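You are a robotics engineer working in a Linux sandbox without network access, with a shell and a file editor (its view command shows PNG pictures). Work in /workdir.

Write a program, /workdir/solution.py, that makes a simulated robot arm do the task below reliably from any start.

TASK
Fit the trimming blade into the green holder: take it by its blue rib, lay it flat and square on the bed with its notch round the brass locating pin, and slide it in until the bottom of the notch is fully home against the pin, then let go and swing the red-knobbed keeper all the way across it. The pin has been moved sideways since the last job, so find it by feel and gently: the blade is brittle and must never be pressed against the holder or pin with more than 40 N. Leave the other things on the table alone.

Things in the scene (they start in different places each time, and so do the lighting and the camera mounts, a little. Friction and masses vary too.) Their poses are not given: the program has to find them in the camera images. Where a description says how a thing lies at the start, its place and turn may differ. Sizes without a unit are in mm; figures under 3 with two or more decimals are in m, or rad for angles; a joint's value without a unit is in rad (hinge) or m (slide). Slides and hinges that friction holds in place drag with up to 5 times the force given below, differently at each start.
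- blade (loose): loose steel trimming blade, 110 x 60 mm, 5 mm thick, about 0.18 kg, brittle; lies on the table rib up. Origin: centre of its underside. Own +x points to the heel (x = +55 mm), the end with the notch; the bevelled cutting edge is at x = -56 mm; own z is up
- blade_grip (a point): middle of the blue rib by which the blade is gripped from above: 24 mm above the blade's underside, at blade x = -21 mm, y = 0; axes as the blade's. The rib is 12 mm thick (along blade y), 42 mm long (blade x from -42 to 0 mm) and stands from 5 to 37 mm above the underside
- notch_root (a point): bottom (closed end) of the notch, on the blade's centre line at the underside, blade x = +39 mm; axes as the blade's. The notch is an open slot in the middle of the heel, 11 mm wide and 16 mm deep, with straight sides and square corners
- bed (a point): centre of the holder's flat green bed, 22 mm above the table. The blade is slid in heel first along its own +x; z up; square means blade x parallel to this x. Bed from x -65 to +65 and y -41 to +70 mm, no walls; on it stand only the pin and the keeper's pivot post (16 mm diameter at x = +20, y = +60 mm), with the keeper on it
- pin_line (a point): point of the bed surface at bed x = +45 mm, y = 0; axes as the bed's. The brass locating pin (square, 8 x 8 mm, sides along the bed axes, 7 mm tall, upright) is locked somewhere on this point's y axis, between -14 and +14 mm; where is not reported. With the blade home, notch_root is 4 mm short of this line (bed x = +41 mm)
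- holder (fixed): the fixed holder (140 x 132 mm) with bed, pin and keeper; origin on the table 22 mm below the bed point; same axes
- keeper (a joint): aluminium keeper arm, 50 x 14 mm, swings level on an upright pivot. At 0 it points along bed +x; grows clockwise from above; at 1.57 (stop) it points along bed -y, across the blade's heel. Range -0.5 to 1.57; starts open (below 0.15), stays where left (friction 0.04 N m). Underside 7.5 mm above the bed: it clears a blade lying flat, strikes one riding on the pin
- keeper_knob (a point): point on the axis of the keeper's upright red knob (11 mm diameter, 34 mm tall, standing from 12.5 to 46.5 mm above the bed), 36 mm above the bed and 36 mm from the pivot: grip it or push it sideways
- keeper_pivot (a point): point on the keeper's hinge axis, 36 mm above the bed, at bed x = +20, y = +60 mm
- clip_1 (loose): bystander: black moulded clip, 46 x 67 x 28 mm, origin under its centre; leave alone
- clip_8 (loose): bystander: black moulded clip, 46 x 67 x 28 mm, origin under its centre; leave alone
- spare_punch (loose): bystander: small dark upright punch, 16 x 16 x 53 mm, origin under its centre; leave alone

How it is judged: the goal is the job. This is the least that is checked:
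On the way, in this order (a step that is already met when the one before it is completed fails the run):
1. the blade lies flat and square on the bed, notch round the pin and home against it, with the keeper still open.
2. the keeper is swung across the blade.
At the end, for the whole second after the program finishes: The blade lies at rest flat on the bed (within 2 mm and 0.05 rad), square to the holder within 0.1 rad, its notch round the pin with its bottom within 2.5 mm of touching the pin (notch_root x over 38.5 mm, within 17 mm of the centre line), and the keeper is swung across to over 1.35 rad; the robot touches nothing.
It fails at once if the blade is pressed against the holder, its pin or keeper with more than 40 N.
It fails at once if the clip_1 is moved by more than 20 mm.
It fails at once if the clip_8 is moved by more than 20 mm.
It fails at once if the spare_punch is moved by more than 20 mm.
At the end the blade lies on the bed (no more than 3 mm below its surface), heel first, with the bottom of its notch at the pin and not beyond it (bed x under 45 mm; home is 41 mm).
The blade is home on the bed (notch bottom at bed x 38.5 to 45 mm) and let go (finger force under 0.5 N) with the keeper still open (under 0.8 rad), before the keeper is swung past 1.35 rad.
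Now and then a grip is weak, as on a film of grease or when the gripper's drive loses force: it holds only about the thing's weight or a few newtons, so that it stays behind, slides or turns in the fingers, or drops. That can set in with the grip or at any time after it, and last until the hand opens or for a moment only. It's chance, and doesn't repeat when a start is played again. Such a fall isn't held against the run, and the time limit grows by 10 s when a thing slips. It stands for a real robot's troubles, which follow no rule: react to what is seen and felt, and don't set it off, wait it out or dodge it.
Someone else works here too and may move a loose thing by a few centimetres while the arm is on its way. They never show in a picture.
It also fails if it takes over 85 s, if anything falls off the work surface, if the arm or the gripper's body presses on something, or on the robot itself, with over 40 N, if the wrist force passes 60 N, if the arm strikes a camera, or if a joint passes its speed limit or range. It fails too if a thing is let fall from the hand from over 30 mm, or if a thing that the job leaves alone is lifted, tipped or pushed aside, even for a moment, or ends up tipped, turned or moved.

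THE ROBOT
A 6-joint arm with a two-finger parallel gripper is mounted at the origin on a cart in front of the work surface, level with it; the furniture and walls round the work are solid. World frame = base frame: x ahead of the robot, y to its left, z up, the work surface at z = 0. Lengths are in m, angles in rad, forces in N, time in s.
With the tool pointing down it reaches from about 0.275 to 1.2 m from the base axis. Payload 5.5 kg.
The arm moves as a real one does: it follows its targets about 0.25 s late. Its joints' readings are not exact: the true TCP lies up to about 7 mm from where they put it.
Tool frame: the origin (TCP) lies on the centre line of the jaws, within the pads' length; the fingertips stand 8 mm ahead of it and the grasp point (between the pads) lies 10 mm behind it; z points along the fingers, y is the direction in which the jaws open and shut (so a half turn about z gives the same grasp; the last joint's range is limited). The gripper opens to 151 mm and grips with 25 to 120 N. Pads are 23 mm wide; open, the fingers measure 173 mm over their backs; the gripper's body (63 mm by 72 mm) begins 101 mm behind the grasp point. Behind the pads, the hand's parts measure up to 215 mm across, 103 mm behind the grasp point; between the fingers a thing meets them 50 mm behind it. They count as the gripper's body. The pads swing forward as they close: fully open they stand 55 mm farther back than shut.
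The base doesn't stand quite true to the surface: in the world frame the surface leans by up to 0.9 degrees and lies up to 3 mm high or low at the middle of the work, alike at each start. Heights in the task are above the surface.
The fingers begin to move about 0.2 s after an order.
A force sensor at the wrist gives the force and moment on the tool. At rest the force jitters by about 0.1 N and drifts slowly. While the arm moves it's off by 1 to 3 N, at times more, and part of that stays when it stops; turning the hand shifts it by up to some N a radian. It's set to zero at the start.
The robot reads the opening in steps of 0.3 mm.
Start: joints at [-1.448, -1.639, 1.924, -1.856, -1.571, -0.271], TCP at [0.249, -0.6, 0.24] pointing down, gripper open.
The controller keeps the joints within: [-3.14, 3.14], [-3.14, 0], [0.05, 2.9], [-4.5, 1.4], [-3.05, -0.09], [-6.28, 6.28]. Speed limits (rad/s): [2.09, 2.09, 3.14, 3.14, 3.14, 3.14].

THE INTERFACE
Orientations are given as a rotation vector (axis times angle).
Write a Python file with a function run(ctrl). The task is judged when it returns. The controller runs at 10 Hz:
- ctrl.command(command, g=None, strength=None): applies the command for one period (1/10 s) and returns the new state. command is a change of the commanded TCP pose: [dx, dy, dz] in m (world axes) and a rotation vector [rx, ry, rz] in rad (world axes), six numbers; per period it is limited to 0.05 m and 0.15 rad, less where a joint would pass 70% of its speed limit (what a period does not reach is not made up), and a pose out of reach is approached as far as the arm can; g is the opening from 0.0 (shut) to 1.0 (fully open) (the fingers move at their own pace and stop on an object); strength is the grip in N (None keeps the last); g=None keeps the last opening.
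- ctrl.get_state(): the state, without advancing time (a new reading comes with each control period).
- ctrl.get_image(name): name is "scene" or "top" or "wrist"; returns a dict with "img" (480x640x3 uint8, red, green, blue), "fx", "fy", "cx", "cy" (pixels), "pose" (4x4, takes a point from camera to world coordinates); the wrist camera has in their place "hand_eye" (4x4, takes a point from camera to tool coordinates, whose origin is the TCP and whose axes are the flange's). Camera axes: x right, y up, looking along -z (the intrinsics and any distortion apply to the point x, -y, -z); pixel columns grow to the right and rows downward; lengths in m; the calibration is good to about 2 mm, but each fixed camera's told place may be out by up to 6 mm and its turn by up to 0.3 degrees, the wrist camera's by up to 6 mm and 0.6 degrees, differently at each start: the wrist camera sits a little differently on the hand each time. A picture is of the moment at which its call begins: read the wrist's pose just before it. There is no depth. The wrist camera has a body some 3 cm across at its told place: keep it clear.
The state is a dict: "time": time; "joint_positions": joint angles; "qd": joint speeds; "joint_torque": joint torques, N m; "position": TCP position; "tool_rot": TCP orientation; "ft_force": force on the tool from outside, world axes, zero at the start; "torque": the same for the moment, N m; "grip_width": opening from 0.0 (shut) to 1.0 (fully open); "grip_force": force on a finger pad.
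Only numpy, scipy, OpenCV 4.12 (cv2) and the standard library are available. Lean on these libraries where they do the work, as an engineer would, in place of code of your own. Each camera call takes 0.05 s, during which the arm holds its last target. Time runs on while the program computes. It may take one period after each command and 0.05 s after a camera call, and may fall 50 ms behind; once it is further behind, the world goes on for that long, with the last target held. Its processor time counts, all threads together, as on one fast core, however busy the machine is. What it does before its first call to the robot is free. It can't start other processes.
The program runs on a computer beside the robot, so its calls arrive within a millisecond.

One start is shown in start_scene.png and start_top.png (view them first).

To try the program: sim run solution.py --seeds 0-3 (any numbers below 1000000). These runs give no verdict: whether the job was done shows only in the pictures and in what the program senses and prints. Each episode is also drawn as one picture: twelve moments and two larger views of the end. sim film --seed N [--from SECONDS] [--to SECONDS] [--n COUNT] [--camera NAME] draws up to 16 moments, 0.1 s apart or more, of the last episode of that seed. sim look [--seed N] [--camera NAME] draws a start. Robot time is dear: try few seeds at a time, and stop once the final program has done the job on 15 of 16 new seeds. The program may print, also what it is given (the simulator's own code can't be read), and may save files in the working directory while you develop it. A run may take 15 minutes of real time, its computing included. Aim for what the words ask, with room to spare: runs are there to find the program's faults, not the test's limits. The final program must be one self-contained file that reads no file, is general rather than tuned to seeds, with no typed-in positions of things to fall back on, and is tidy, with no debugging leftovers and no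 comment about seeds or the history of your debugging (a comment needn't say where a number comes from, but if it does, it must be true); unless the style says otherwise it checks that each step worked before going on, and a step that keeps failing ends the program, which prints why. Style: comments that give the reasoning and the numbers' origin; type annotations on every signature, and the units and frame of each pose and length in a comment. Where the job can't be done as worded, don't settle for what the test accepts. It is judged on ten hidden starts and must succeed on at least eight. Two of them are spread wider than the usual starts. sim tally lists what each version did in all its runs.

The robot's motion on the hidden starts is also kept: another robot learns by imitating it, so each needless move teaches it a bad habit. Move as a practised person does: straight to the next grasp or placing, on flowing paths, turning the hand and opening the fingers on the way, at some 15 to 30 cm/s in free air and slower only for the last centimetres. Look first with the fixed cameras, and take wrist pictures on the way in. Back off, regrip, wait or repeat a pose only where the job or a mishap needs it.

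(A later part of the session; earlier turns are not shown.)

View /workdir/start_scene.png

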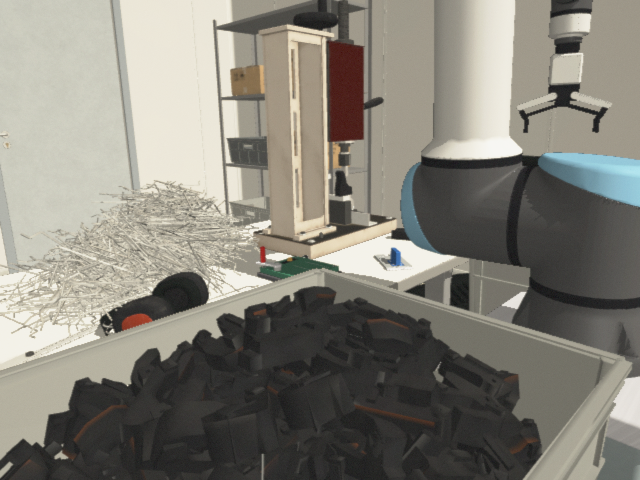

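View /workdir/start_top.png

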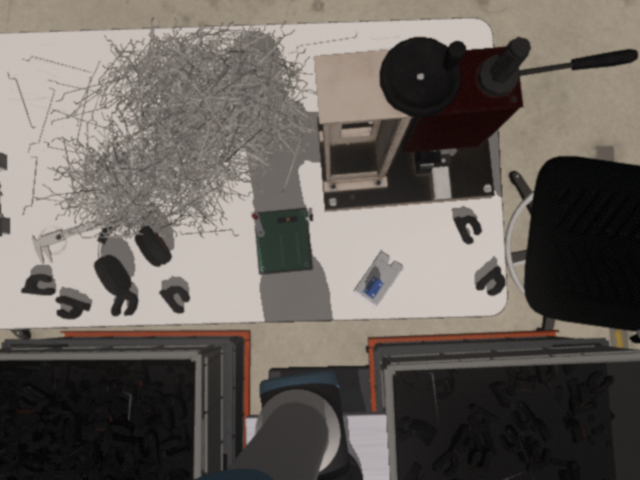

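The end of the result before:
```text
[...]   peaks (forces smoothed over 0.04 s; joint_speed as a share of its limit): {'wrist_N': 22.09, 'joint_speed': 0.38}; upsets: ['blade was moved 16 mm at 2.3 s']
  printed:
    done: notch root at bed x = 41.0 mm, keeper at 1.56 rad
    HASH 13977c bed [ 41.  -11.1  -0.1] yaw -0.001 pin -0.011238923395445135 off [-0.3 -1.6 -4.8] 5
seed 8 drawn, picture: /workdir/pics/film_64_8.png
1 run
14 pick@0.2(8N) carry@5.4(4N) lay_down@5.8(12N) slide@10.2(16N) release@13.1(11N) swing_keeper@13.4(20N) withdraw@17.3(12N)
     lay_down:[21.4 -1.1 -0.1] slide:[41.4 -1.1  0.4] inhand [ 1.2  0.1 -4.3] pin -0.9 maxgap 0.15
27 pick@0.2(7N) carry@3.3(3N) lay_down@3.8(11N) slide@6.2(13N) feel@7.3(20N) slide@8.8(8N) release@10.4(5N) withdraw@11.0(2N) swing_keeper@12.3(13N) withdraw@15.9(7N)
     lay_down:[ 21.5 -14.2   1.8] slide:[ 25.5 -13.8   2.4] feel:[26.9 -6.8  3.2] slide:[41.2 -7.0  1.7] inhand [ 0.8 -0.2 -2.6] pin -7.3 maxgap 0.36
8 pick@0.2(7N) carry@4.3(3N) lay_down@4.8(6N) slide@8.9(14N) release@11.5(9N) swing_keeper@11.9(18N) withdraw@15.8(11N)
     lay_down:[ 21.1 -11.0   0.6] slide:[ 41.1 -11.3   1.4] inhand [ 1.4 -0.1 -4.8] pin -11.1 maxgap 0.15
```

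```bash
cd /workdir; python3 dev/show.py 14 13.3 17.5 | cut -c1-130;  python3 dev/show.py 27 4 20 | cut -c1-260
```

View /workdir/m.png

```text
13.44 swing_keeper       [445.1 129.7  49.3] 12 lead [ 0.1 -0.0 10.2] F [-0.1 -0.6 -0.7] w34.1 0N n [40.7 -0.9  0.7] p0.0 -0.9 -0.
13.54 swing_keeper       [445.0 129.7  52.7] 12 lead [ 0.2 -0.0 23.9] F [-0.2 -0.4 -1.6] w34.1 0N n [40.6 -0.9  4.2] p0.0 -0.9 -0.
13.64 swing_keeper       [445.2 130.0  61.1] 12 lead [ 3.9  8.9 25.8] F [-0.0 -0.5 -0.1] w34.1 0N n [40.9 -0.5 12.5] p0.0 -0.9 -0.
13.74 swing_keeper       [447.0 133.2  71.4] 13 lead [10.0 24.2 17.8] F [-0.9 -2.4 -1.0] w34.1 0N n [43.4  2.6 22.8] p0.0 -0.9 -0.
13.84 swing_keeper       [451.0 141.9  79.5] 14 lead [15.7 38.4  9.7] F [-0.3 -3.1 -0.2] w34.1 0N n [49.2 11.2 30.9] p0.0 -0.9 -0.
13.94 swing_keeper       [457.5 156.2  84.6] 15 lead [18.7 46.2  4.6] F [-0.1 -0.8  0.3] w19.6 0N n [58.4 25.3 35.8] p0.0 -0.9 -0.
14.04 swing_keeper       [465.3 174.1  87.3] 17 lead [17.6 44.2  1.9] F [ 0.8  0.1 -1.3] w3.6 0N n [69.7 42.9 38.4] p0.0 -0.9 -0.1
14.14 swing_keeper       [473.0 192.1  88.6] 19 lead [14.0 35.9  0.6] F [ 1.2 -0.8 -1.3] w0.0 0N n [80.9 60.6 39.5] p0.0 -0.9 -0.1
14.24 swing_keeper       [479.3 207.4  88.8] 20 lead [  8.9  23.4 -10.1] F [ 1.4  1.7 -0.3] w-0.0 0N n [90.1 75.7 39.6] p0.0 -0.9 
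14.34 swing_keeper       [483.8 218.3  85.6] 21 lead [  4.4  12.6 -21.1] F [ 0.4  1.0 -0.2] w0.0 0N n [96.5 86.3 36.3] p0.0 -0.9 -
14.44 swing_keeper       [486.2 224.6  78.1] 22 lead [  2.0   6.3 -20.7] F [-0.2  0.6 -0.1] w-0.0 0N n [100.1  92.5  28.7] p0.0 -0
14.54 swing_keeper       [487.2 227.8  69.5] 22 lead [  1.0   3.0 -12.3] F [-1.0 -1.1 -1.8] w-0.0 0N n [101.7  95.7  20.1] p0.0 -0
14.64 swing_keeper       [487.6 229.4  63.6] 23 lead [ 0.6  1.4 -6.4] F [-0.6 -1.1 -0.7] w-0.0 0N n [102.3  97.3  14.1] p0.0 -0.9 
14.74 swing_keeper       [488.0 230.0  60.3] 23 lead [ 2.5 -4.7 -3.1] F [-0.3 -0.6 -0.6] w-0.0 0N n [102.7  97.8  10.8] p0.0 -0.9 
14.84 swing_keeper       [488.9 228.6  58.7] 23 lead [ 3.9 -6.7 -1.5] F [ 0.0  0.0 -0.4] w-0.0 0N n [103.3  96.2   9.2] p0.0 -0.9 
14.94 swing_keeper       [490.4 226.1  57.9] 21 lead [ 4.7 -6.6 -0.7] F [-0.8 -0.3  0.5] w0.0 0N n [104.5  92.4   8.4] p0.0 -0.9 -
15.04 swing_keeper       [492.3 223.4  57.5] 18 lead [ 5.1 -7.2 -0.4] F [-0.9  1.0  2.1] w-0.0 1N n [106.1  86.6   8.0] p0.0 -0.9 
15.14 swing_keeper       [494.5 220.6  57.4] 14 lead [ 4.9 -8.3 -0.3] F [2.1 0.9 1.5] w-0.0 1N n [108.0  79.2   8.0] p0.0 -0.9 -0.
15.24 swing_keeper       [496.7 217.3  57.4] 8 lead [ 4.2 -9.4 -0.3] F [1.3 2.5 1.5] w-0.0 1N n [109.4  70.4   8.0] p0.0 -0.9 -0.1
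15.34 swing_keeper       [498.7 213.5  57.3] 2 lead [  3.3 -10.3  -0.3] F [ 2.5  2.0 -0.3] w-0.0 1N n [109.9  60.6   8.0] p0.0 -0.
15.44 swing_keeper       [500.3 209.4  57.3] -5 lead [  2.2 -11.0  -0.3] F [ 2.9  1.5 -0.1] w-0.0 1N n [109.3  50.2   8.0] p0.0 -0
15.54 swing_keeper       [501.5 204.9  57.2] -12 lead [  1.0 -11.4  -0.3] F [ 3.6 -0.6 -0.7] w-0.0 1N n [107.3  39.6   7.9] p0.0 -
15.64 swing_keeper       [502.2 200.2  57.2] -19 lead [ -0.4 -11.6  -0.3] F [ 3.9  1.3 -1.2] w-0.0 1N n [104.0  29.1   8.0] p0.0 -
15.74 swing_keeper       [502.3 195.4  57.1] -26 lead [ -1.8 -11.6  -0.3] F [ 2.4  2.0 -1.1] w-0.0 1N n [99.4 18.9  7.9] p0.0 -0.9
15.84 swing_keeper       [501.8 190.6  57.1] -33 lead [ -3.3 -11.4  -0.3] F [ 3.2  0.4 -2.1] w-0.0 1N n [93.5  9.2  7.9] p0.0 -0.9
15.94 swing_keeper       [500.7 185.7  57.1] -40 lead [ -4.7 -10.9  -0.3] F [ 1.6 -0.6 -0.9] w-0.0 1N n [86.4  0.3  7.9] p0.0 -0.9
16.04 swing_keeper       [499.1 181.1  57.0] -48 lead [ -5.8 -10.2  -0.3] F [ 1.4 -0.4 -1.1] w-0.0 1N n [78.2 -7.7  7.9] p0.0 -0.9
16.14 swing_keeper       [496.8 176.8  56.9] -55 lead [-5.9 -8.8 -0.2] F [ 1.2 -0.9 -1.0] w-0.0 1N n [ 69.2 -14.4   7.9] p0.0 -0.9
16.24 swing_keeper       [494.4 173.1  56.9] -61 lead [-5.0 -6.8 -0.2] F [ 1.1  0.2 -0.9] w-0.0 1N n [ 60.4 -19.6   7.8] p0.0 -0.9
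16.34 swing_keeper       [492.3 170.2  56.8] -67 lead [-3.2 -4.4 -0.1] F [ 1.0  1.8 -0.4] w-0.0 1N n [ 52.9 -23.2   7.8] p0.0 -0.9
16.44 swing_keeper       [490.9 168.2  56.8] -70 lead [-1.8 -2.4 -0.1] F [ 1.6  0.3 -0.4] w-0.0 1N n [ 47.7 -25.4   7.8] p0.0 -0.9
16.54 swing_keeper       [490.0 167.1  56.8] -73 lead [-0.9 -1.3 -0.1] F [ 0.9  1.7 -0.2] w-0.0 1N n [ 44.8 -26.5   7.8] p0.0 -0.9
16.64 swing_keeper       [489.6 166.5  56.8] -74 lead [-1.3 -0.8 -0.1] F [ 1.9  1.7 -0.7] w-0.0 1N n [ 43.2 -27.1   7.8] p0.0 -0.9
16.74 swing_keeper       [489.1 166.1  56.8] -74 lead [-1.6 -0.7 -0.1] F [ 1.5  0.9 -0.0] w-0.0 1N n [ 42.1 -27.4   7.8] p0.0 -0.9
16.84 swing_keeper       [488.5 165.9  56.8] -74 lead [-1.9 -0.6 -0.1] F [ 1.3  0.3 -0.2] w-0.0 1N n [ 41.3 -27.5   7.8] p0.0 -0.9
16.94 swing_keeper       [487.9 165.6  56.8] -75 lead [-2.0 -0.5 -0.1] F [ 2.7 -0.4 -0.7] w-0.0 1N n [ 40.5 -27.7   7.8] p0.0 -0.9
17.04 swing_keeper       [487.4 165.5  56.9] -75 lead [-2.3 -0.6 -0.2] F [ 8.7  0.7 -6.5] w-0.0 4N n [ 40.0 -27.7   8.0] p0.0 -0.9
17.14 swing_keeper       [487.1 165.5  57.1] -75 lead [-2.4 -0.6 -0.4] F [ 15.3   0.9 -12.4] w-0.0 8N n [ 39.6 -27.7   8.1] p0.0 -
17.24                    [486.9 165.5  57.1] -75 lead [ 3.0  0.8 -0.1] F [ 18.2   1.2 -16.3] w-0.0 9N n [ 39.5 -27.6   8.2] p0.0 -
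17.34 withdraw           [487.4 165.7  57.3] -75 lead [ 2.6  0.6 10.2] F [ 8.0  0.2 -8.9] w-0.0 4N n [ 40.0 -27.5   8.4] p0.0 -0.9
17.44 withdraw           [488.1 165.8  60.8] -75 lead [ 1.9  0.4 26.8] F [ 0.1  0.3 -1.6] w-0.0 0N n [ 40.6 -27.5  11.8] p0.0 -0.9
4.08 carry/lay_down     [ 421.6 -221.3   95.8] -39 lead [29.7 37.0  4.4] F [-1.4  0.4  2.2] w9.8 40N n [-102.7 -216.8   50.3] p0.0 None 0.05
4.18 carry/lay_down     [ 433.8 -206.8   98.1] -36 lead [32.4 40.5  2.2] F [0.7 0.7 0.9] w9.8 40N n [ -90.6 -198.7   52.4] p0.0 None 0.05
  IMG8  | blade [ -34.0 -215.0   73.6] [-35.5  -0.0  -0.0] q0.93
4.33 carry/lay_down     [ 452.6 -184.0   99.5] -31 lead [28.5 35.7  1.4] F [-0.4  2.8  1.6] w9.8 40N n [ -72.5 -170.2   52.9] p0.0 None 0.05
4.43 carry/lay_down     [ 464.6 -169.6  100.2] -28 lead [31.5 39.3  0.8] F [-0.4  0.9 -0.1] w9.8 40N n [ -61.0 -152.1   53.3] p0.0 None 0.05
4.53 carry/lay_down     [ 477.7 -153.9  100.6] -25 lead [33.3 41.5  0.4] F [-1.0  0.5  2.3] w9.8 40N n [ -48.5 -132.3   53.6] p0.0 None 0.05
  IMG9  | blade [  11.3 -159.7   75.4] [-24.8  -0.0  -0.0] q0.88 | bed [107.8 -48.7  16.6] [-6.1  0.0 -0.0] q0.39 | bed [107.8 -48.8  16.8] [-6.1 -0.0 -0.0] q0.40
4.68 carry/lay_down     [ 497.1 -130.5  100.9] -20 lead [28.6 36.5  0.3] F [ 1.1 -0.4 -0.1] w9.8 40N n [ -29.1 -103.5   58.6] p0.0 None 0.49
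4.78 carry/lay_down     [ 509.0 -115.8  101.0] -17 lead [29.6 38.0  0.1] F [-0.1 -0.0 -0.1] w9.8 40N n [-18.2 -84.9  58.6] p0.0 None 0.49
4.88 carry/lay_down     [ 521.3 -100.6  101.2] -14 lead [26.3 34.1 -0.0] F [-0.3  2.0  2.9] w9.8 40N n [ -7.0 -65.7  58.6] p0.0 None 0.49
  IMG10  | blade [  55.7 -103.7   75.2] [-13.8   0.0  -0.0] q0.99 | bed [108.5 -49.6  18.5] [-5.9 -0.0 -0.0] q0.31 | bed [108.5 -49.6  18.4] [-5.9 -0.0 -0.0] q0.31
5.03 carry/lay_down     [536.9 -81.0 100.9] -10 lead [ 16.7  20.1 -10.2] F [1.5 1.4 1.7] w9.8 40N n [  5.6 -40.0  56.2] p0.0 None 0.01
5.13 carry/lay_down     [544.4 -72.3  97.3] -9 lead [ 10.1  12.1 -26.7] F [0.2 1.8 2.2] w9.8 40N n [ 12.2 -28.9  52.6] p0.0 None 0.01
5.23 carry/lay_down     [549.5 -66.7  87.9] -8 lead [  5.0   6.5 -32.6] F [1.1 1.1 1.8] w9.8 40N n [ 16.7 -21.8  43.1] p0.0 None 0.01
  IMG11  | blade [ 83.9 -68.1  60.9] [-7.3 -0.0 -0.0] q0.96 | bed [108.4 -49.6  18.8] [-6.2  0.0  0.0] q0.26 | bed [111.8 -43.6  15.5] [-1.6 -0.0 -0.0] q0.17
5.38 carry/lay_down     [552.8 -62.4  69.5] -7 lead [  2.1   2.1 -22.2] F [0.8 0.8 1.4] w9.8 40N n [ 19.1 -16.6  24.0] p-0.0 None 0.01
5.48 carry/lay_down     [553.8 -61.2  59.9] -6 lead [  1.1   1.0 -13.2] F [ 0.1  0.9 -0.2] w9.8 40N n [ 20.0 -15.2  14.4] p-0.0 None 0.01
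5.58 carry/lay_down     [554.2 -60.7  53.5] -6 lead [ 0.7  0.4 -6.8] F [0.3 0.4 0.5] w9.8 40N n [ 20.4 -14.5   8.0] p-0.0 None 0.01
  IMG12  | blade [ 88.5 -62.2  26.4] [-6.2  0.0  0.0] q0.52 | bed [108.6 -49.4  18.9] [-6.0 -0.0 -0.0] q0.19 | bed [108.6 -49.4  19.0] [-6.0 -0.0 -0.0] q0.19
5.73 carry/lay_down     [554.5 -60.4  48.9] -6 lead [ 0.3  0.1 -2.1] F [-0.1  1.1  0.8] w9.8 40N n [ 20.7 -14.4   3.3] p0.0 None 0.01
5.83 carry/lay_down     [554.6 -60.3  47.7] -6 lead [ 0.2  0.0 -0.9] F [0.2 0.5 1.2] w9.8 40N n [ 20.8 -14.2   2.1] p0.0 None 0.01
5.93 carry/lay_down     [555.0 -60.3  47.4] -6 lead [-0.1  0.1 -1.0] F [-1.1  0.8  7.4] w9.8 41N n [ 21.1 -14.2   1.8] p0.0 None 0.01
6.03 carry/lay_down     [555.3 -60.5  47.4] -6 lead [-0.4  0.2 -0.3] F [-1.9  0.8 10.5] w9.8 41N n [ 21.5 -14.2   1.8] p0.0 None 0.01
  IMG13  | blade [ 89.9 -62.0  21.0] [-5.7 -0.0 -0.0] q0.55 | bed [108.6 -49.5  19.3] [-6.0  0.0  0.0] q0.20 | bed [107.1 -48.4  16.5] [-6.0 -0.0 -0.0] q0.22
6.18 slide_home/slide   [555.3 -60.5  47.4] -6 lead [ 0.4  0.1 -0.2] F [-1.1  0.4  7.8] w9.8 41N n [ 21.8 -14.0   2.6] p0.0 None 0.01
6.28 slide_home/slide   [555.5 -60.5  47.5] -6 lead [ 1.0  0.0 -0.1] F [-1.3  0.3  6.5] w9.8 41N n [ 22.0 -14.0   2.6] p0.0 None 0.01
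6.38 slide_home/slide   [555.9 -60.5  47.5] -6 lead [ 1.3 -0.0 -0.1] F [-1.0  0.3  5.0] w9.8 41N n [ 22.4 -14.0   2.6] p0.0 None 0.01
6.48 slide_home/slide   [556.4 -60.5  47.5] -6 lead [ 1.4 -0.0 -0.0] F [-0.8  0.3  3.9] w9.8 40N n [ 22.9 -13.9   2.6] p0.0 None 0.01
6.58 slide_home/slide   [557.0 -60.6  47.5] -6 lead [ 1.3 -0.0 -0.0] F [-1.0  0.4  3.0] w9.8 40N n [ 23.5 -13.9   2.6] p0.0 None 0.01
6.68 slide_home/slide   [557.6 -60.6  47.5] -6 lead [ 0.9 -0.0 -0.0] F [-0.9  0.3  2.3] w9.8 40N n [ 24.0 -13.9   2.6] p0.0 None 0.01
  IMG14  | blade [ 92.1 -62.1  20.9] [-5.5 -0.0 -0.0] q0.51 | bed [108.5 -49.5  19.1] [-6.1 -0.0  0.0] q0.22 | bed [106.9 -48.3  16.3] [-6.2 -0.0 -0.0] q0.20
6.83 slide_home/slide   [558.1 -60.6  47.5] -6 lead [ 0.7 -0.0 -0.0] F [-0.8  0.3  1.7] w9.8 40N n [ 24.5 -13.8   2.4] p0.0 None 0.01
6.93 slide_home/slide   [558.4 -60.6  47.5] -6 lead [ 0.7 -0.0 -0.0] F [-0.8  0.4  1.8] w9.8 40N n [ 24.8 -13.8   2.4] p0.0 None 0.01
7.03 slide_home/slide   [558.7 -60.7  47.5] -6 lead [ 0.8 -0.0 -0.0] F [-1.0  0.5  1.8] w9.8 40N n [ 25.1 -13.8   2.4] p0.0 None 0.01
7.13 slide_home/slide   [559.0 -60.7  47.5] -6 lead [ 0.9 -0.1 -0.0] F [-3.4  0.4  5.2] w9.8 41N n [ 25.4 -13.8   2.4] p0.0 None 0.01
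7.23 slide_home/slide   [559.1 -60.7  47.5] -6 lead [ 1.1 -0.0  0.0] F [-8.1  0.4 10.1] w9.8 41N n [ 25.5 -13.8   2.4] p0.0 None 0.01
7.33 feel_for_pin/slide [559.2 -60.7  47.5] -6 lead [1.1 0.6 0.1] F [-12.3   0.1  14.1] w9.8 42N n [ 25.6 -13.8   2.3] p0.0 None 0.01
7.43 feel_for_pin/slide [559.3 -60.7  47.5] -6 lead [1.2 1.1 0.3] F [-14.1  -2.2  14.5] w9.8 42N n [ 25.6 -13.8   2.3] p0.0 None 0.01
7.53 feel_for_pin/slide [559.4 -60.4  47.5] -6 lead [1.2 1.4 0.4] F [-14.6  -3.8  13.3] w9.8 42N n [ 25.7 -13.5   2.3] p0.0 None 0.01
7.63 feel_for_pin/slide [559.4 -59.9  47.5] -6 lead [1.3 1.6 0.6] F [-13.4  -3.4  10.9] w9.8 42N n [ 25.7 -13.0   2.3] p0.0 None 0.01
7.73 feel_for_pin/slide [559.5 -59.3  47.6] -6 lead [1.3 1.5 0.7] F [-13.0  -3.0   8.6] w9.8 41N n [ 25.7 -12.4   2.3] p0.0 None 0.01
7.83 feel_for_pin/slide [559.6 -58.7  47.6] -6 lead [1.3 1.5 0.7] F [-11.6  -2.7   6.7] w9.8 41N n [ 25.7 -11.7   2.4] p0.0 None 0.01
7.93 feel_for_pin/slide [559.7 -58.0  47.7] -6 lead [1.3 1.4 0.7] F [-10.6  -2.6   5.7] w9.8 41N n [ 25.7 -11.1   2.5] p0.0 None 0.01
8.03 feel_for_pin/slide [559.7 -57.4  47.8] -6 lead [1.3 1.4 0.7] F [-9.8 -2.2  5.0] w9.8 41N n [ 25.7 -10.5   2.5] p0.0 None 0.01
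8.13 feel_for_pin/slide [559.9 -56.8  47.8] -6 lead [1.2 1.4 0.7] F [-8.9 -2.1  3.9] w9.8 40N n [25.8 -9.9  2.6] p0.0 None 0.01
8.23 feel_for_pin/slide [560.0 -56.2  47.9] -6 lead [1.2 1.4 0.6] F [-8.5 -1.9  3.3] w9.8 40N n [25.8 -9.2  2.6] p0.0 None 0.01
8.33 feel_for_pin/slide [560.1 -55.6  47.9] -6 lead [1.2 1.3 0.6] F [-7.4 -2.1  2.5] w9.8 40N n [25.9 -8.6  2.7] p0.0 None 0.01
8.43 feel_for_pin/slide [560.3 -55.0  48.0] -6 lead [1.1 1.3 0.5] F [-6.2 -1.7  1.9] w9.8 40N n [26.0 -8.0  2.8] p0.0 None 0.01
8.53 feel_for_pin/slide [560.9 -54.3  48.3] -6 lead [0.7 1.3 0.3] F [ 0.2 -0.4 -0.4] w9.8 40N n [26.6 -7.3  3.1] p0.0 None 0.01
8.63 _home/feel_for_pin [561.3 -53.9  48.4] -6 lead [ 0.2 -0.5  0.1] F [ 0.1 -0.3 -0.4] w9.8 40N n [26.9 -6.8  3.2] p0.0 -7.3 0.01
  IMG15  | blade [ 95.5 -55.1  20.9] [-5.7  0.0  0.0] q0.48 | bed [108.7 -49.4  19.4] [-5.9  0.0  0.0] q0.27 | bed [108.6 -49.4  19.3] [-5.9  0.0  0.0] q0.28
8.78 slide_home/slide   [561.4 -54.0  48.4] -6 lead [ 3.1 -0.7  0.1] F [-0.1 -0.1 -0.5] w9.8 40N n [26.8 -6.8  2.5] p0.0 -7.3 0.01
8.88 slide_home/slide   [562.4 -54.2  48.4] -6 lead [ 5.2 -0.8  0.1] F [-0.1  0.2 -0.9] w9.8 40N n [27.8 -6.9  2.4] p0.0 -7.3 0.01
8.98 slide_home/slide   [564.3 -54.5  48.4] -6 lead [ 6.1 -0.8  0.0] F [-0.8 -0.0 -0.9] w9.8 40N n [29.8 -7.1  2.4] p0.0 -7.3 0.01
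9.08 slide_home/slide   [566.7 -54.9  48.4] -6 lead [ 5.9 -0.7  0.0] F [-0.2  0.7 -0.3] w9.8 40N n [32.2 -7.1  2.4] p0.0 -7.3 0.01
9.18 slide_home/slide   [569.1 -55.1  48.4] -6 lead [ 4.2 -0.5  0.0] F [-0.2  0.1 -0.3] w9.8 40N n [34.6 -7.2  2.4] p0.0 -7.3 0.01
9.28 slide_home/slide   [571.0 -55.3  48.4] -6 lead [ 3.0 -0.3  0.0] F [-0.2  0.1 -0.3] w9.8 40N n [36.4 -7.2  2.4] p0.0 -7.3 0.01
  IMG16  | blade [105.2 -56.6  20.9] [-5.6  0.0  0.0] q0.47 | bed [108.4 -49.5  19.0] [-6.3 -0.0 -0.0] q0.26 | bed [102.8 -48.8  19.1] [-6.3  0.0  0.0] q0.28
9.43 slide_home/slide   [572.7 -55.5  48.3] -6 lead [ 1.8 -0.2  0.0] F [ 0.3  0.0 -0.0] w9.8 40N n [38.2 -7.1  2.3] p0.0 -7.3 0.01
9.53 slide_home/slide   [573.5 -55.6  48.3] -6 lead [ 1.6 -0.2  0.1] F [ 0.1 -0.3  0.1] w9.8 40N n [38.9 -7.0  2.3] p0.0 -7.3 0.01
9.63 slide_home/slide   [574.1 -55.6  48.2] -6 lead [ 1.2 -0.2  0.1] F [ 0.0 -0.2 -0.2] w9.8 40N n [39.5 -7.0  2.3] p0.0 -7.3 0.01
9.73 slide_home/slide   [574.6 -55.7  48.2] -6 lead [ 0.9 -0.1  0.1] F [ 0.2 -0.0  0.3] w9.8 40N n [40.0 -7.0  2.2] p0.0 -7.3 0.01
9.83 slide_home/slide   [574.9 -55.8  48.2] -6 lead [ 0.8 -0.1  0.0] F [-0.2  0.0  0.0] w9.8 40N n [40.4 -7.1  2.2] p0.0 -7.3 0.01
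9.93 slide_home/slide   [575.2 -55.8  48.2] -6 lead [ 0.9 -0.1  0.1] F [-0.1 -0.2  0.1] w9.8 40N n [40.7 -7.1  2.2] p0.0 -7.3 0.01
10.03 slide_home/slide   [575.5 -55.8  48.1] -6 lead [ 0.9 -0.1  0.1] F [-0.1  0.2 -0.1] w9.8 40N n [41.0 -7.0  2.2] p0.0 -7.3 0.01
10.13 slide_home/slide   [575.7 -55.8  48.0] -6 lead [ 1.0 -0.1  0.1] F [-1.8  0.0 -0.1] w9.8 40N n [41.1 -7.0  2.1] p0.0 -7.3 0.01
10.23 slide_home/slide   [575.8 -55.8  47.9] -6 lead [ 1.1 -0.2  0.2] F [-4.7 -0.1  1.7] w9.8 40N n [41.2 -7.0  1.9] p0.0 -7.3 0.01
10.33 slide_home         [575.8 -55.8  47.8] -6 lead [-0.2  0.0  0.1] F [-6.7 -0.4  3.7] w9.8 40N n [41.2 -7.0  1.7] p0.0 -7.3 0.01
10.43 release            [575.7 -55.8  47.8] -6 lead [-0.1  0.0  0.1] F [-4.2 -0.3  2.2] w9.8 40N n [41.1 -7.1  1.8] p0.0 -7.3 0.01
10.53 release            [575.6 -55.8  47.8] -6 lead [-0.1  0.0  0.1] F [-1.6 -0.6  0.0] w9.8 40N n [41.1 -7.1  1.8] p0.0 -7.3 0.01
10.63 release            [575.7 -55.8  47.9] -6 lead [-0.2  0.0 -0.0] F [-0.1  0.0  1.2] w24.0 0N n [41.2 -7.0  2.0] p0.0 -7.3 0.01
  IMG17  | blade [109.3 -56.8  18.7] [-5.6 -0.0 -0.0] q0.44 | blade [102.4 -57.1   0.0] [-7.6 -0.0 -0.0] q0.30 | blade [120.7 -53.5  18.5] [ 0.8 -0.0 -0.0] q0.33 | blade [ 92.8 -37.2  -0.1] [65.1  0.0 -0.0] q0.26 | blade [114.2 -56.8  26.0] [ -3.8 -20.9  -2.0]
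10.97 ade_again/withdraw [575.5 -55.8  48.2] -6 lead [ 0.1 -0.0 10.2] F [-0.2  0.3  0.3] w34.1 0N n [40.9 -7.0  2.2] p0.0 -7.3 0.01
11.07 ade_again/withdraw [575.4 -55.7  51.7] -6 lead [ 0.2 -0.1 26.7] F [-0.5  1.3 -0.3] w34.1 0N n [40.8 -6.9  5.7] p0.0 -7.3 0.01
11.18 ade_again/withdraw [575.5 -55.8  61.2] -6 lead [ 0.1 -0.0 37.2] F [-1.0  0.2  0.2] w34.1 0N n [40.9 -6.9 15.2] p0.0 -7.3 0.01
11.28 ade_again/withdraw [575.8 -55.9  75.6] -6 lead [-0.2  0.1 42.8] F [-0.0  0.8  0.1] w34.1 0N n [41.3 -6.9 29.7] p0.0 -7.3 0.01
11.38 ade_again/withdraw [576.1 -56.0  92.9] -6 lead [-0.5  0.2 45.5] F [-0.3  0.6  0.6] w34.1 0N n [41.7 -6.8 46.9] p0.0 -7.3 0.01
11.47 ade_again/withdraw [576.3 -56.1 111.5] -6 lead [-0.7  0.3 44.0] F [0.2 0.4 0.1] w34.1 0N n [41.9 -6.8 65.5] p0.0 -7.3 0.01
11.57 ade_again/withdraw [576.5 -56.2 129.8] -6 lead [-0.9  0.4 35.9] F [-0.6 -0.6  1.3] w34.1 0N n [42.1 -6.6 83.8] p0.0 -7.3 0.01
11.68 ade_again/withdraw [576.5 -56.2 145.4] -6 lead [-0.9  0.4 22.5] F [0.6 0.1 1.5] w34.1 0N n [42.2 -6.5 99.4] p0.0 -7.3 0.01
11.78 ade_again/withdraw [576.3 -56.1 156.1] -6 lead [-0.7  0.3 11.8] F [ 0.2 -0.2  1.9] w34.1 0N n [ 42.0  -6.4 110.1] p0.0 -7.3 0.01
11.88 ade_again/withdraw [576.1 -56.0 162.1] -6 lead [-0.5  0.2  5.8] F [0.0 0.4 1.6] w34.1 0N n [ 41.8  -6.3 116.2] p0.0 -7.3 0.01
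11.97 ade_again/withdraw [575.8 -55.9 165.1] -6 lead [-0.2  0.1  2.8] F [0.1 0.2 0.9] w34.1 0N n [ 41.6  -6.1 119.2] p0.0 -7.3 0.01
  IMG18  | blade [109.3 -57.6  18.6] [-5.9  0.0 -0.0] q0.63 | blade [103.2 -55.6   0.1] [-2.7 -0.0 -0.0] q0.42 | blade [119.5 -56.6  18.5] [-0.8  0.0 -0.0] q0.41 | blade [ 91.0 -54.9   0.1] [-2.4 -0.0 -0.0] q0.35 | blade [102.9 -57.1  19.4] [-5.4 13.0 -3.0] q0
12.33 swing_keeper       [575.9 -55.5 167.4] -6 lead [  6.9   7.3 -10.0] F [-0.7 -0.4  0.8] w34.1 0N n [ 41.3  -5.2 120.6] p0.0 -7.3 0.01
12.43 swing_keeper       [578.7 -53.0 163.9] -6 lead [ 18.6  20.0 -26.5] F [-1.0 -0.3  1.2] w34.1 0N n [ 43.8  -2.5 117.1] p0.0 -7.3 0.01
12.53 swing_keeper       [586.0 -46.0 154.7] -6 lead [ 29.3  31.8 -37.3] F [-0.1 -1.0  1.4] w19.6 0N n [ 50.3   5.1 107.7] p0.0 -7.3 0.01
12.63 swing_keeper       [597.7 -34.3 140.5] -6 lead [ 34.4  37.8 -39.8] F [-0.3 -1.0 -0.6] w3.6 0N n [60.6 17.7 93.4] p0.0 -7.3 0.01
12.73 swing_keeper       [611.8 -19.9 124.6] -6 lead [ 32.3  36.0 -33.7] F [-0.8  0.1  0.4] w0.0 0N n [73.2 33.4 77.4] p0.0 -7.3 0.01
12.83 swing_keeper       [625.5  -5.3 110.4] -6 lead [ 25.8  28.9 -21.3] F [ 0.7 -0.3  0.5] w0.0 0N n [85.2 49.2 63.0] p0.0 -7.3 0.01
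12.93 swing_keeper       [636.8   7.1 100.1] -6 lead [ 16.2  18.4 -23.4] F [0.0 0.5 1.7] w-0.0 0N n [95.2 62.5 52.6] p0.0 -7.3 0.01
13.03 swing_keeper       [644.7  15.6  90.5] -6 lead [  8.4   9.9 -27.3] F [-0.3  0.3  0.9] w-0.0 0N n [102.1  71.6  42.9] p0.0 -7.3 0.01
13.13 swing_keeper       [649.1  20.5  79.7] -6 lead [  4.0   5.0 -22.6] F [ 0.9 -0.0  0.6] w-0.0 0N n [105.9  76.9  32.1] p0.0 -7.3 0.01
13.23 swing_keeper       [651.1  23.1  70.0] -6 lead [  2.0   2.4 -12.9] F [ 1.2  0.5 -0.1] w0.0 0N n [107.6  79.6  22.3] p0.0 -7.3 0.01
13.33 swing_keeper       [652.0  24.4  63.6] -6 lead [ 1.0  1.1 -6.5] F [ 0.5  0.5 -0.6] w0.0 0N n [108.4  80.9  15.9] p0.0 -7.3 0.01
13.43 swing_keeper       [652.5  24.7  60.2] -6 lead [-0.1 -5.2 -3.2] F [-0.0  0.7  0.7] w-0.0 0N n [108.8  81.2  12.5] p0.0 -7.3 0.01
13.53 swing_keeper       [652.6  23.2  58.6] -6 lead [ 0.2 -7.7 -1.6] F [0.2 0.4 0.2] w0.0 0N n [109.1  79.6  10.9] p0.0 -7.3 0.01
13.63 swing_keeper       [652.7  20.2  57.7] -8 lead [ 0.9 -7.9 -0.8] F [0.3 1.0 0.2] w0.0 0N n [109.4  75.6  10.1] p0.0 -7.3 0.01
13.73 swing_keeper       [653.0  17.1  57.4] -11 lead [ 0.9 -8.9 -0.4] F [-0.2  5.3  3.2] w-0.0 2N n [110.0  69.8   9.7] p0.0 -7.3 0.01
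13.83 swing_keeper       [653.6  13.7  57.3] -15 lead [ 0.2 -9.9 -0.4] F [0.5 4.7 3.0] w-0.0 2N n [110.4  62.2   9.7] p0.0 -7.3 0.01
13.93 swing_keeper       [653.9   9.8  57.3] -21 lead [ -0.8 -10.5  -0.4] F [0.8 4.3 3.0] w-0.0 2N n [110.0  53.3   9.7] p0.0 -7.3 0.01
14.03 swing_keeper       [653.8   5.6  57.2] -27 lead [ -2.1 -10.9  -0.4] F [2.1 3.9 2.5] w-0.0 2N n [108.6  43.6   9.7] p0.0 -7.3 0.01
14.13 swing_keeper       [653.3   1.1  57.2] -34 lead [ -3.4 -11.0  -0.4] F [3.2 3.9 2.6] w-0.0 2N n [106.1  33.5   9.7] p0.0 -7.3 0.01
14.23 swing_keeper       [652.2  -3.4  57.1] -41 lead [ -4.8 -10.7  -0.4] F [ 3.6  4.7 -0.2] w-0.0 2N n [102.1  23.4   9.7] p0.0 -7.3 0.01
14.33 swing_keeper       [650.5  -7.8  57.1] -48 lead [ -6.1 -10.3  -0.4] F [4.0 4.6 2.2] w-0.0 2N n [96.9 13.7  9.7] p0.0 -7.3 0.01
14.43 swing_keeper       [648.3 -12.1  57.1] -55 lead [-7.4 -9.5 -0.4] F [2.9 3.5 2.1] w-0.0 2N n [90.4  4.5  9.7] p0.0 -7.3 0.01
14.53 swing_keeper       [645.6 -16.1  57.0] -62 lead [-8.5 -8.6 -0.4] F [3.3 3.2 0.9] w-0.0 2N n [82.8 -3.9  9.7] p0.0 -7.3 0.01
14.63 swing_keeper       [642.3 -19.7  57.0] -69 lead [-9.0 -7.4 -0.4] F [ 4.4  2.7 -0.2] w-0.0 2N n [ 74.2 -11.3   9.7] p0.0 -7.3 0.01
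14.73 swing_keeper       [638.9 -22.9  57.0] -76 lead [-8.0 -6.0 -0.4] F [4.2 3.6 2.0] w-0.0 2N n [ 65.1 -17.3   9.7] p0.0 -7.3 0.01
14.83 swing_keeper       [635.6 -25.3  56.9] -82 lead [-6.0 -4.3 -0.3] F [3.7 4.7 1.5] w-0.0 2N n [ 56.7 -21.7   9.6] p0.0 -7.3 0.01
14.93 swing_keeper       [633.1 -27.1  56.9] -87 lead [-3.6 -2.5 -0.3] F [ 2.9  3.3 -1.2] w-0.0 2N n [ 50.3 -24.6   9.6] p0.0 -7.3 0.01
15.03 swing_keeper       [631.6 -28.3  56.8] -90 lead [-2.0 -1.4 -0.2] F [3.7 3.4 0.6] w-0.0 2N n [ 46.2 -26.3   9.6] p0.0 -7.3 0.01
15.13 swing_keeper       [630.8 -28.9  56.9] -91 lead [-2.0 -0.7 -0.3] F [2.8 3.3 0.1] w-0.0 2N n [ 44.1 -27.1   9.6] p0.0 -7.3 0.01
15.23 swing_keeper       [630.1 -29.2  56.8] -92 lead [-2.2 -0.3 -0.3] F [ 3.3  3.4 -0.2] w-0.0 2N n [ 42.8 -27.5   9.6] p0.0 -7.3 0.01
15.33 swing_keeper       [629.4 -29.3  56.8] -92 lead [-2.2 -0.2 -0.3] F [ 3.7  2.8 -0.2] w-0.0 2N n [ 41.7 -27.7   9.6] p0.0 -7.3 0.01
15.43 swing_keeper       [628.7 -29.3  56.9] -93 lead [-2.2 -0.0 -0.3] F [ 3.9  2.3 -0.6] w-0.0 2N n [ 40.9 -27.8   9.6] p0.0 -7.3 0.01
15.53 swing_keeper       [628.0 -29.3  56.9] -93 lead [-2.2  0.1 -0.3] F [ 3.8  1.5 -1.2] w-0.0 2N n [ 40.1 -27.9   9.7] p0.0 -7.3 0.01
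15.63 swing_keeper       [627.3 -29.4  56.9] -93 lead [-2.1  0.2 -0.3] F [ 4.9  1.2 -1.6] w-0.0 3N n [ 39.4 -28.0   9.7] p0.0 -7.3 0.01
15.73 swing_keeper       [627.0 -29.3  57.0] -93 lead [-2.5  0.2 -0.4] F [11.0  1.6 -6.2] w-0.0 6N n [ 39.1 -28.0   9.8] p0.0 -7.3 0.01
15.83                    [626.8 -29.3  57.1] -93 lead [ 3.1 -0.2 -0.1] F [13.7  1.8 -9.6] w-0.0 7N n [ 38.9 -28.0   9.9] p0.0 -7.3 0.01
15.93 withdraw           [627.3 -29.2  57.2] -93 lead [ 2.7 -0.3 10.3] F [ 4.5  0.8 -5.6] w-0.0 3N n [ 39.3 -27.9  10.0] p0.0 -7.3 0.01
16.03 withdraw           [628.0 -29.3  60.7] -93 lead [ 2.0 -0.2 26.8] F [ 0.3  0.3 -1.4] w-0.0 0N n [ 40.1 -27.9  13.5] p0.0 -7.3 0.01
16.13 withdraw           [628.9 -29.4  70.2] -93 lead [ 1.1 -0.1 37.3] F [-0.4 -1.4 -1.2] w-0.0 0N n [ 41.0 -27.8  23.0] p0.0 -7.3 0.01
16.23 withdraw           [629.7 -29.5  84.5] -93 lead [ 0.3  0.1 36.4] F [-0.4 -0.8 -0.4] w0.0 0N n [ 41.9 -27.7  37.3] p0.0 -7.3 0.01
16.33 withdraw           [630.3 -29.6  99.6] -93 lead [-0.3  0.2 27.4] F [ 0.1 -0.1  0.8] w0.0 0N n [ 42.5 -27.6  52.4] p0.0 -7.3 0.01
16.43 withdraw           [630.5 -29.7 111.8] -93 lead [-0.5  0.2 15.2] F [0.0 0.6 1.2] w-0.0 0N n [ 42.7 -27.5  64.6] p0.0 -7.3 0.01
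16.53 withdraw           [630.4 -29.6 119.4] -93 lead [-0.4  0.2  7.6] F [-0.5  0.0  0.3] w-0.0 0N n [ 42.7 -27.5  72.2] p0.0 -7.3 0.01
16.63 withdraw           [630.3 -29.6 123.3] -93 lead [-0.3  0.1  3.7] F [ 0.6 -0.4  1.1] w0.0 0N n [ 42.5 -27.4  76.1] p0.0 -7.3 0.01
  IMG19  | blade [109.0 -56.3  19.4] [-5.9  0.0  0.0] q0.68 | blade [107.3 -53.2   0.1] [-8.5  0.0 -0.0] q0.37 | blade [ 97.7 -55.1  19.3] [-5.9 -0.0  0.0] q0.56 | blade [102.9 -50.9   0.0] [-5.9  0.0 -0.0] q0.38 | blade [108.8 -56.2  19.0] [-5.5  1.7  0.1] q0
```

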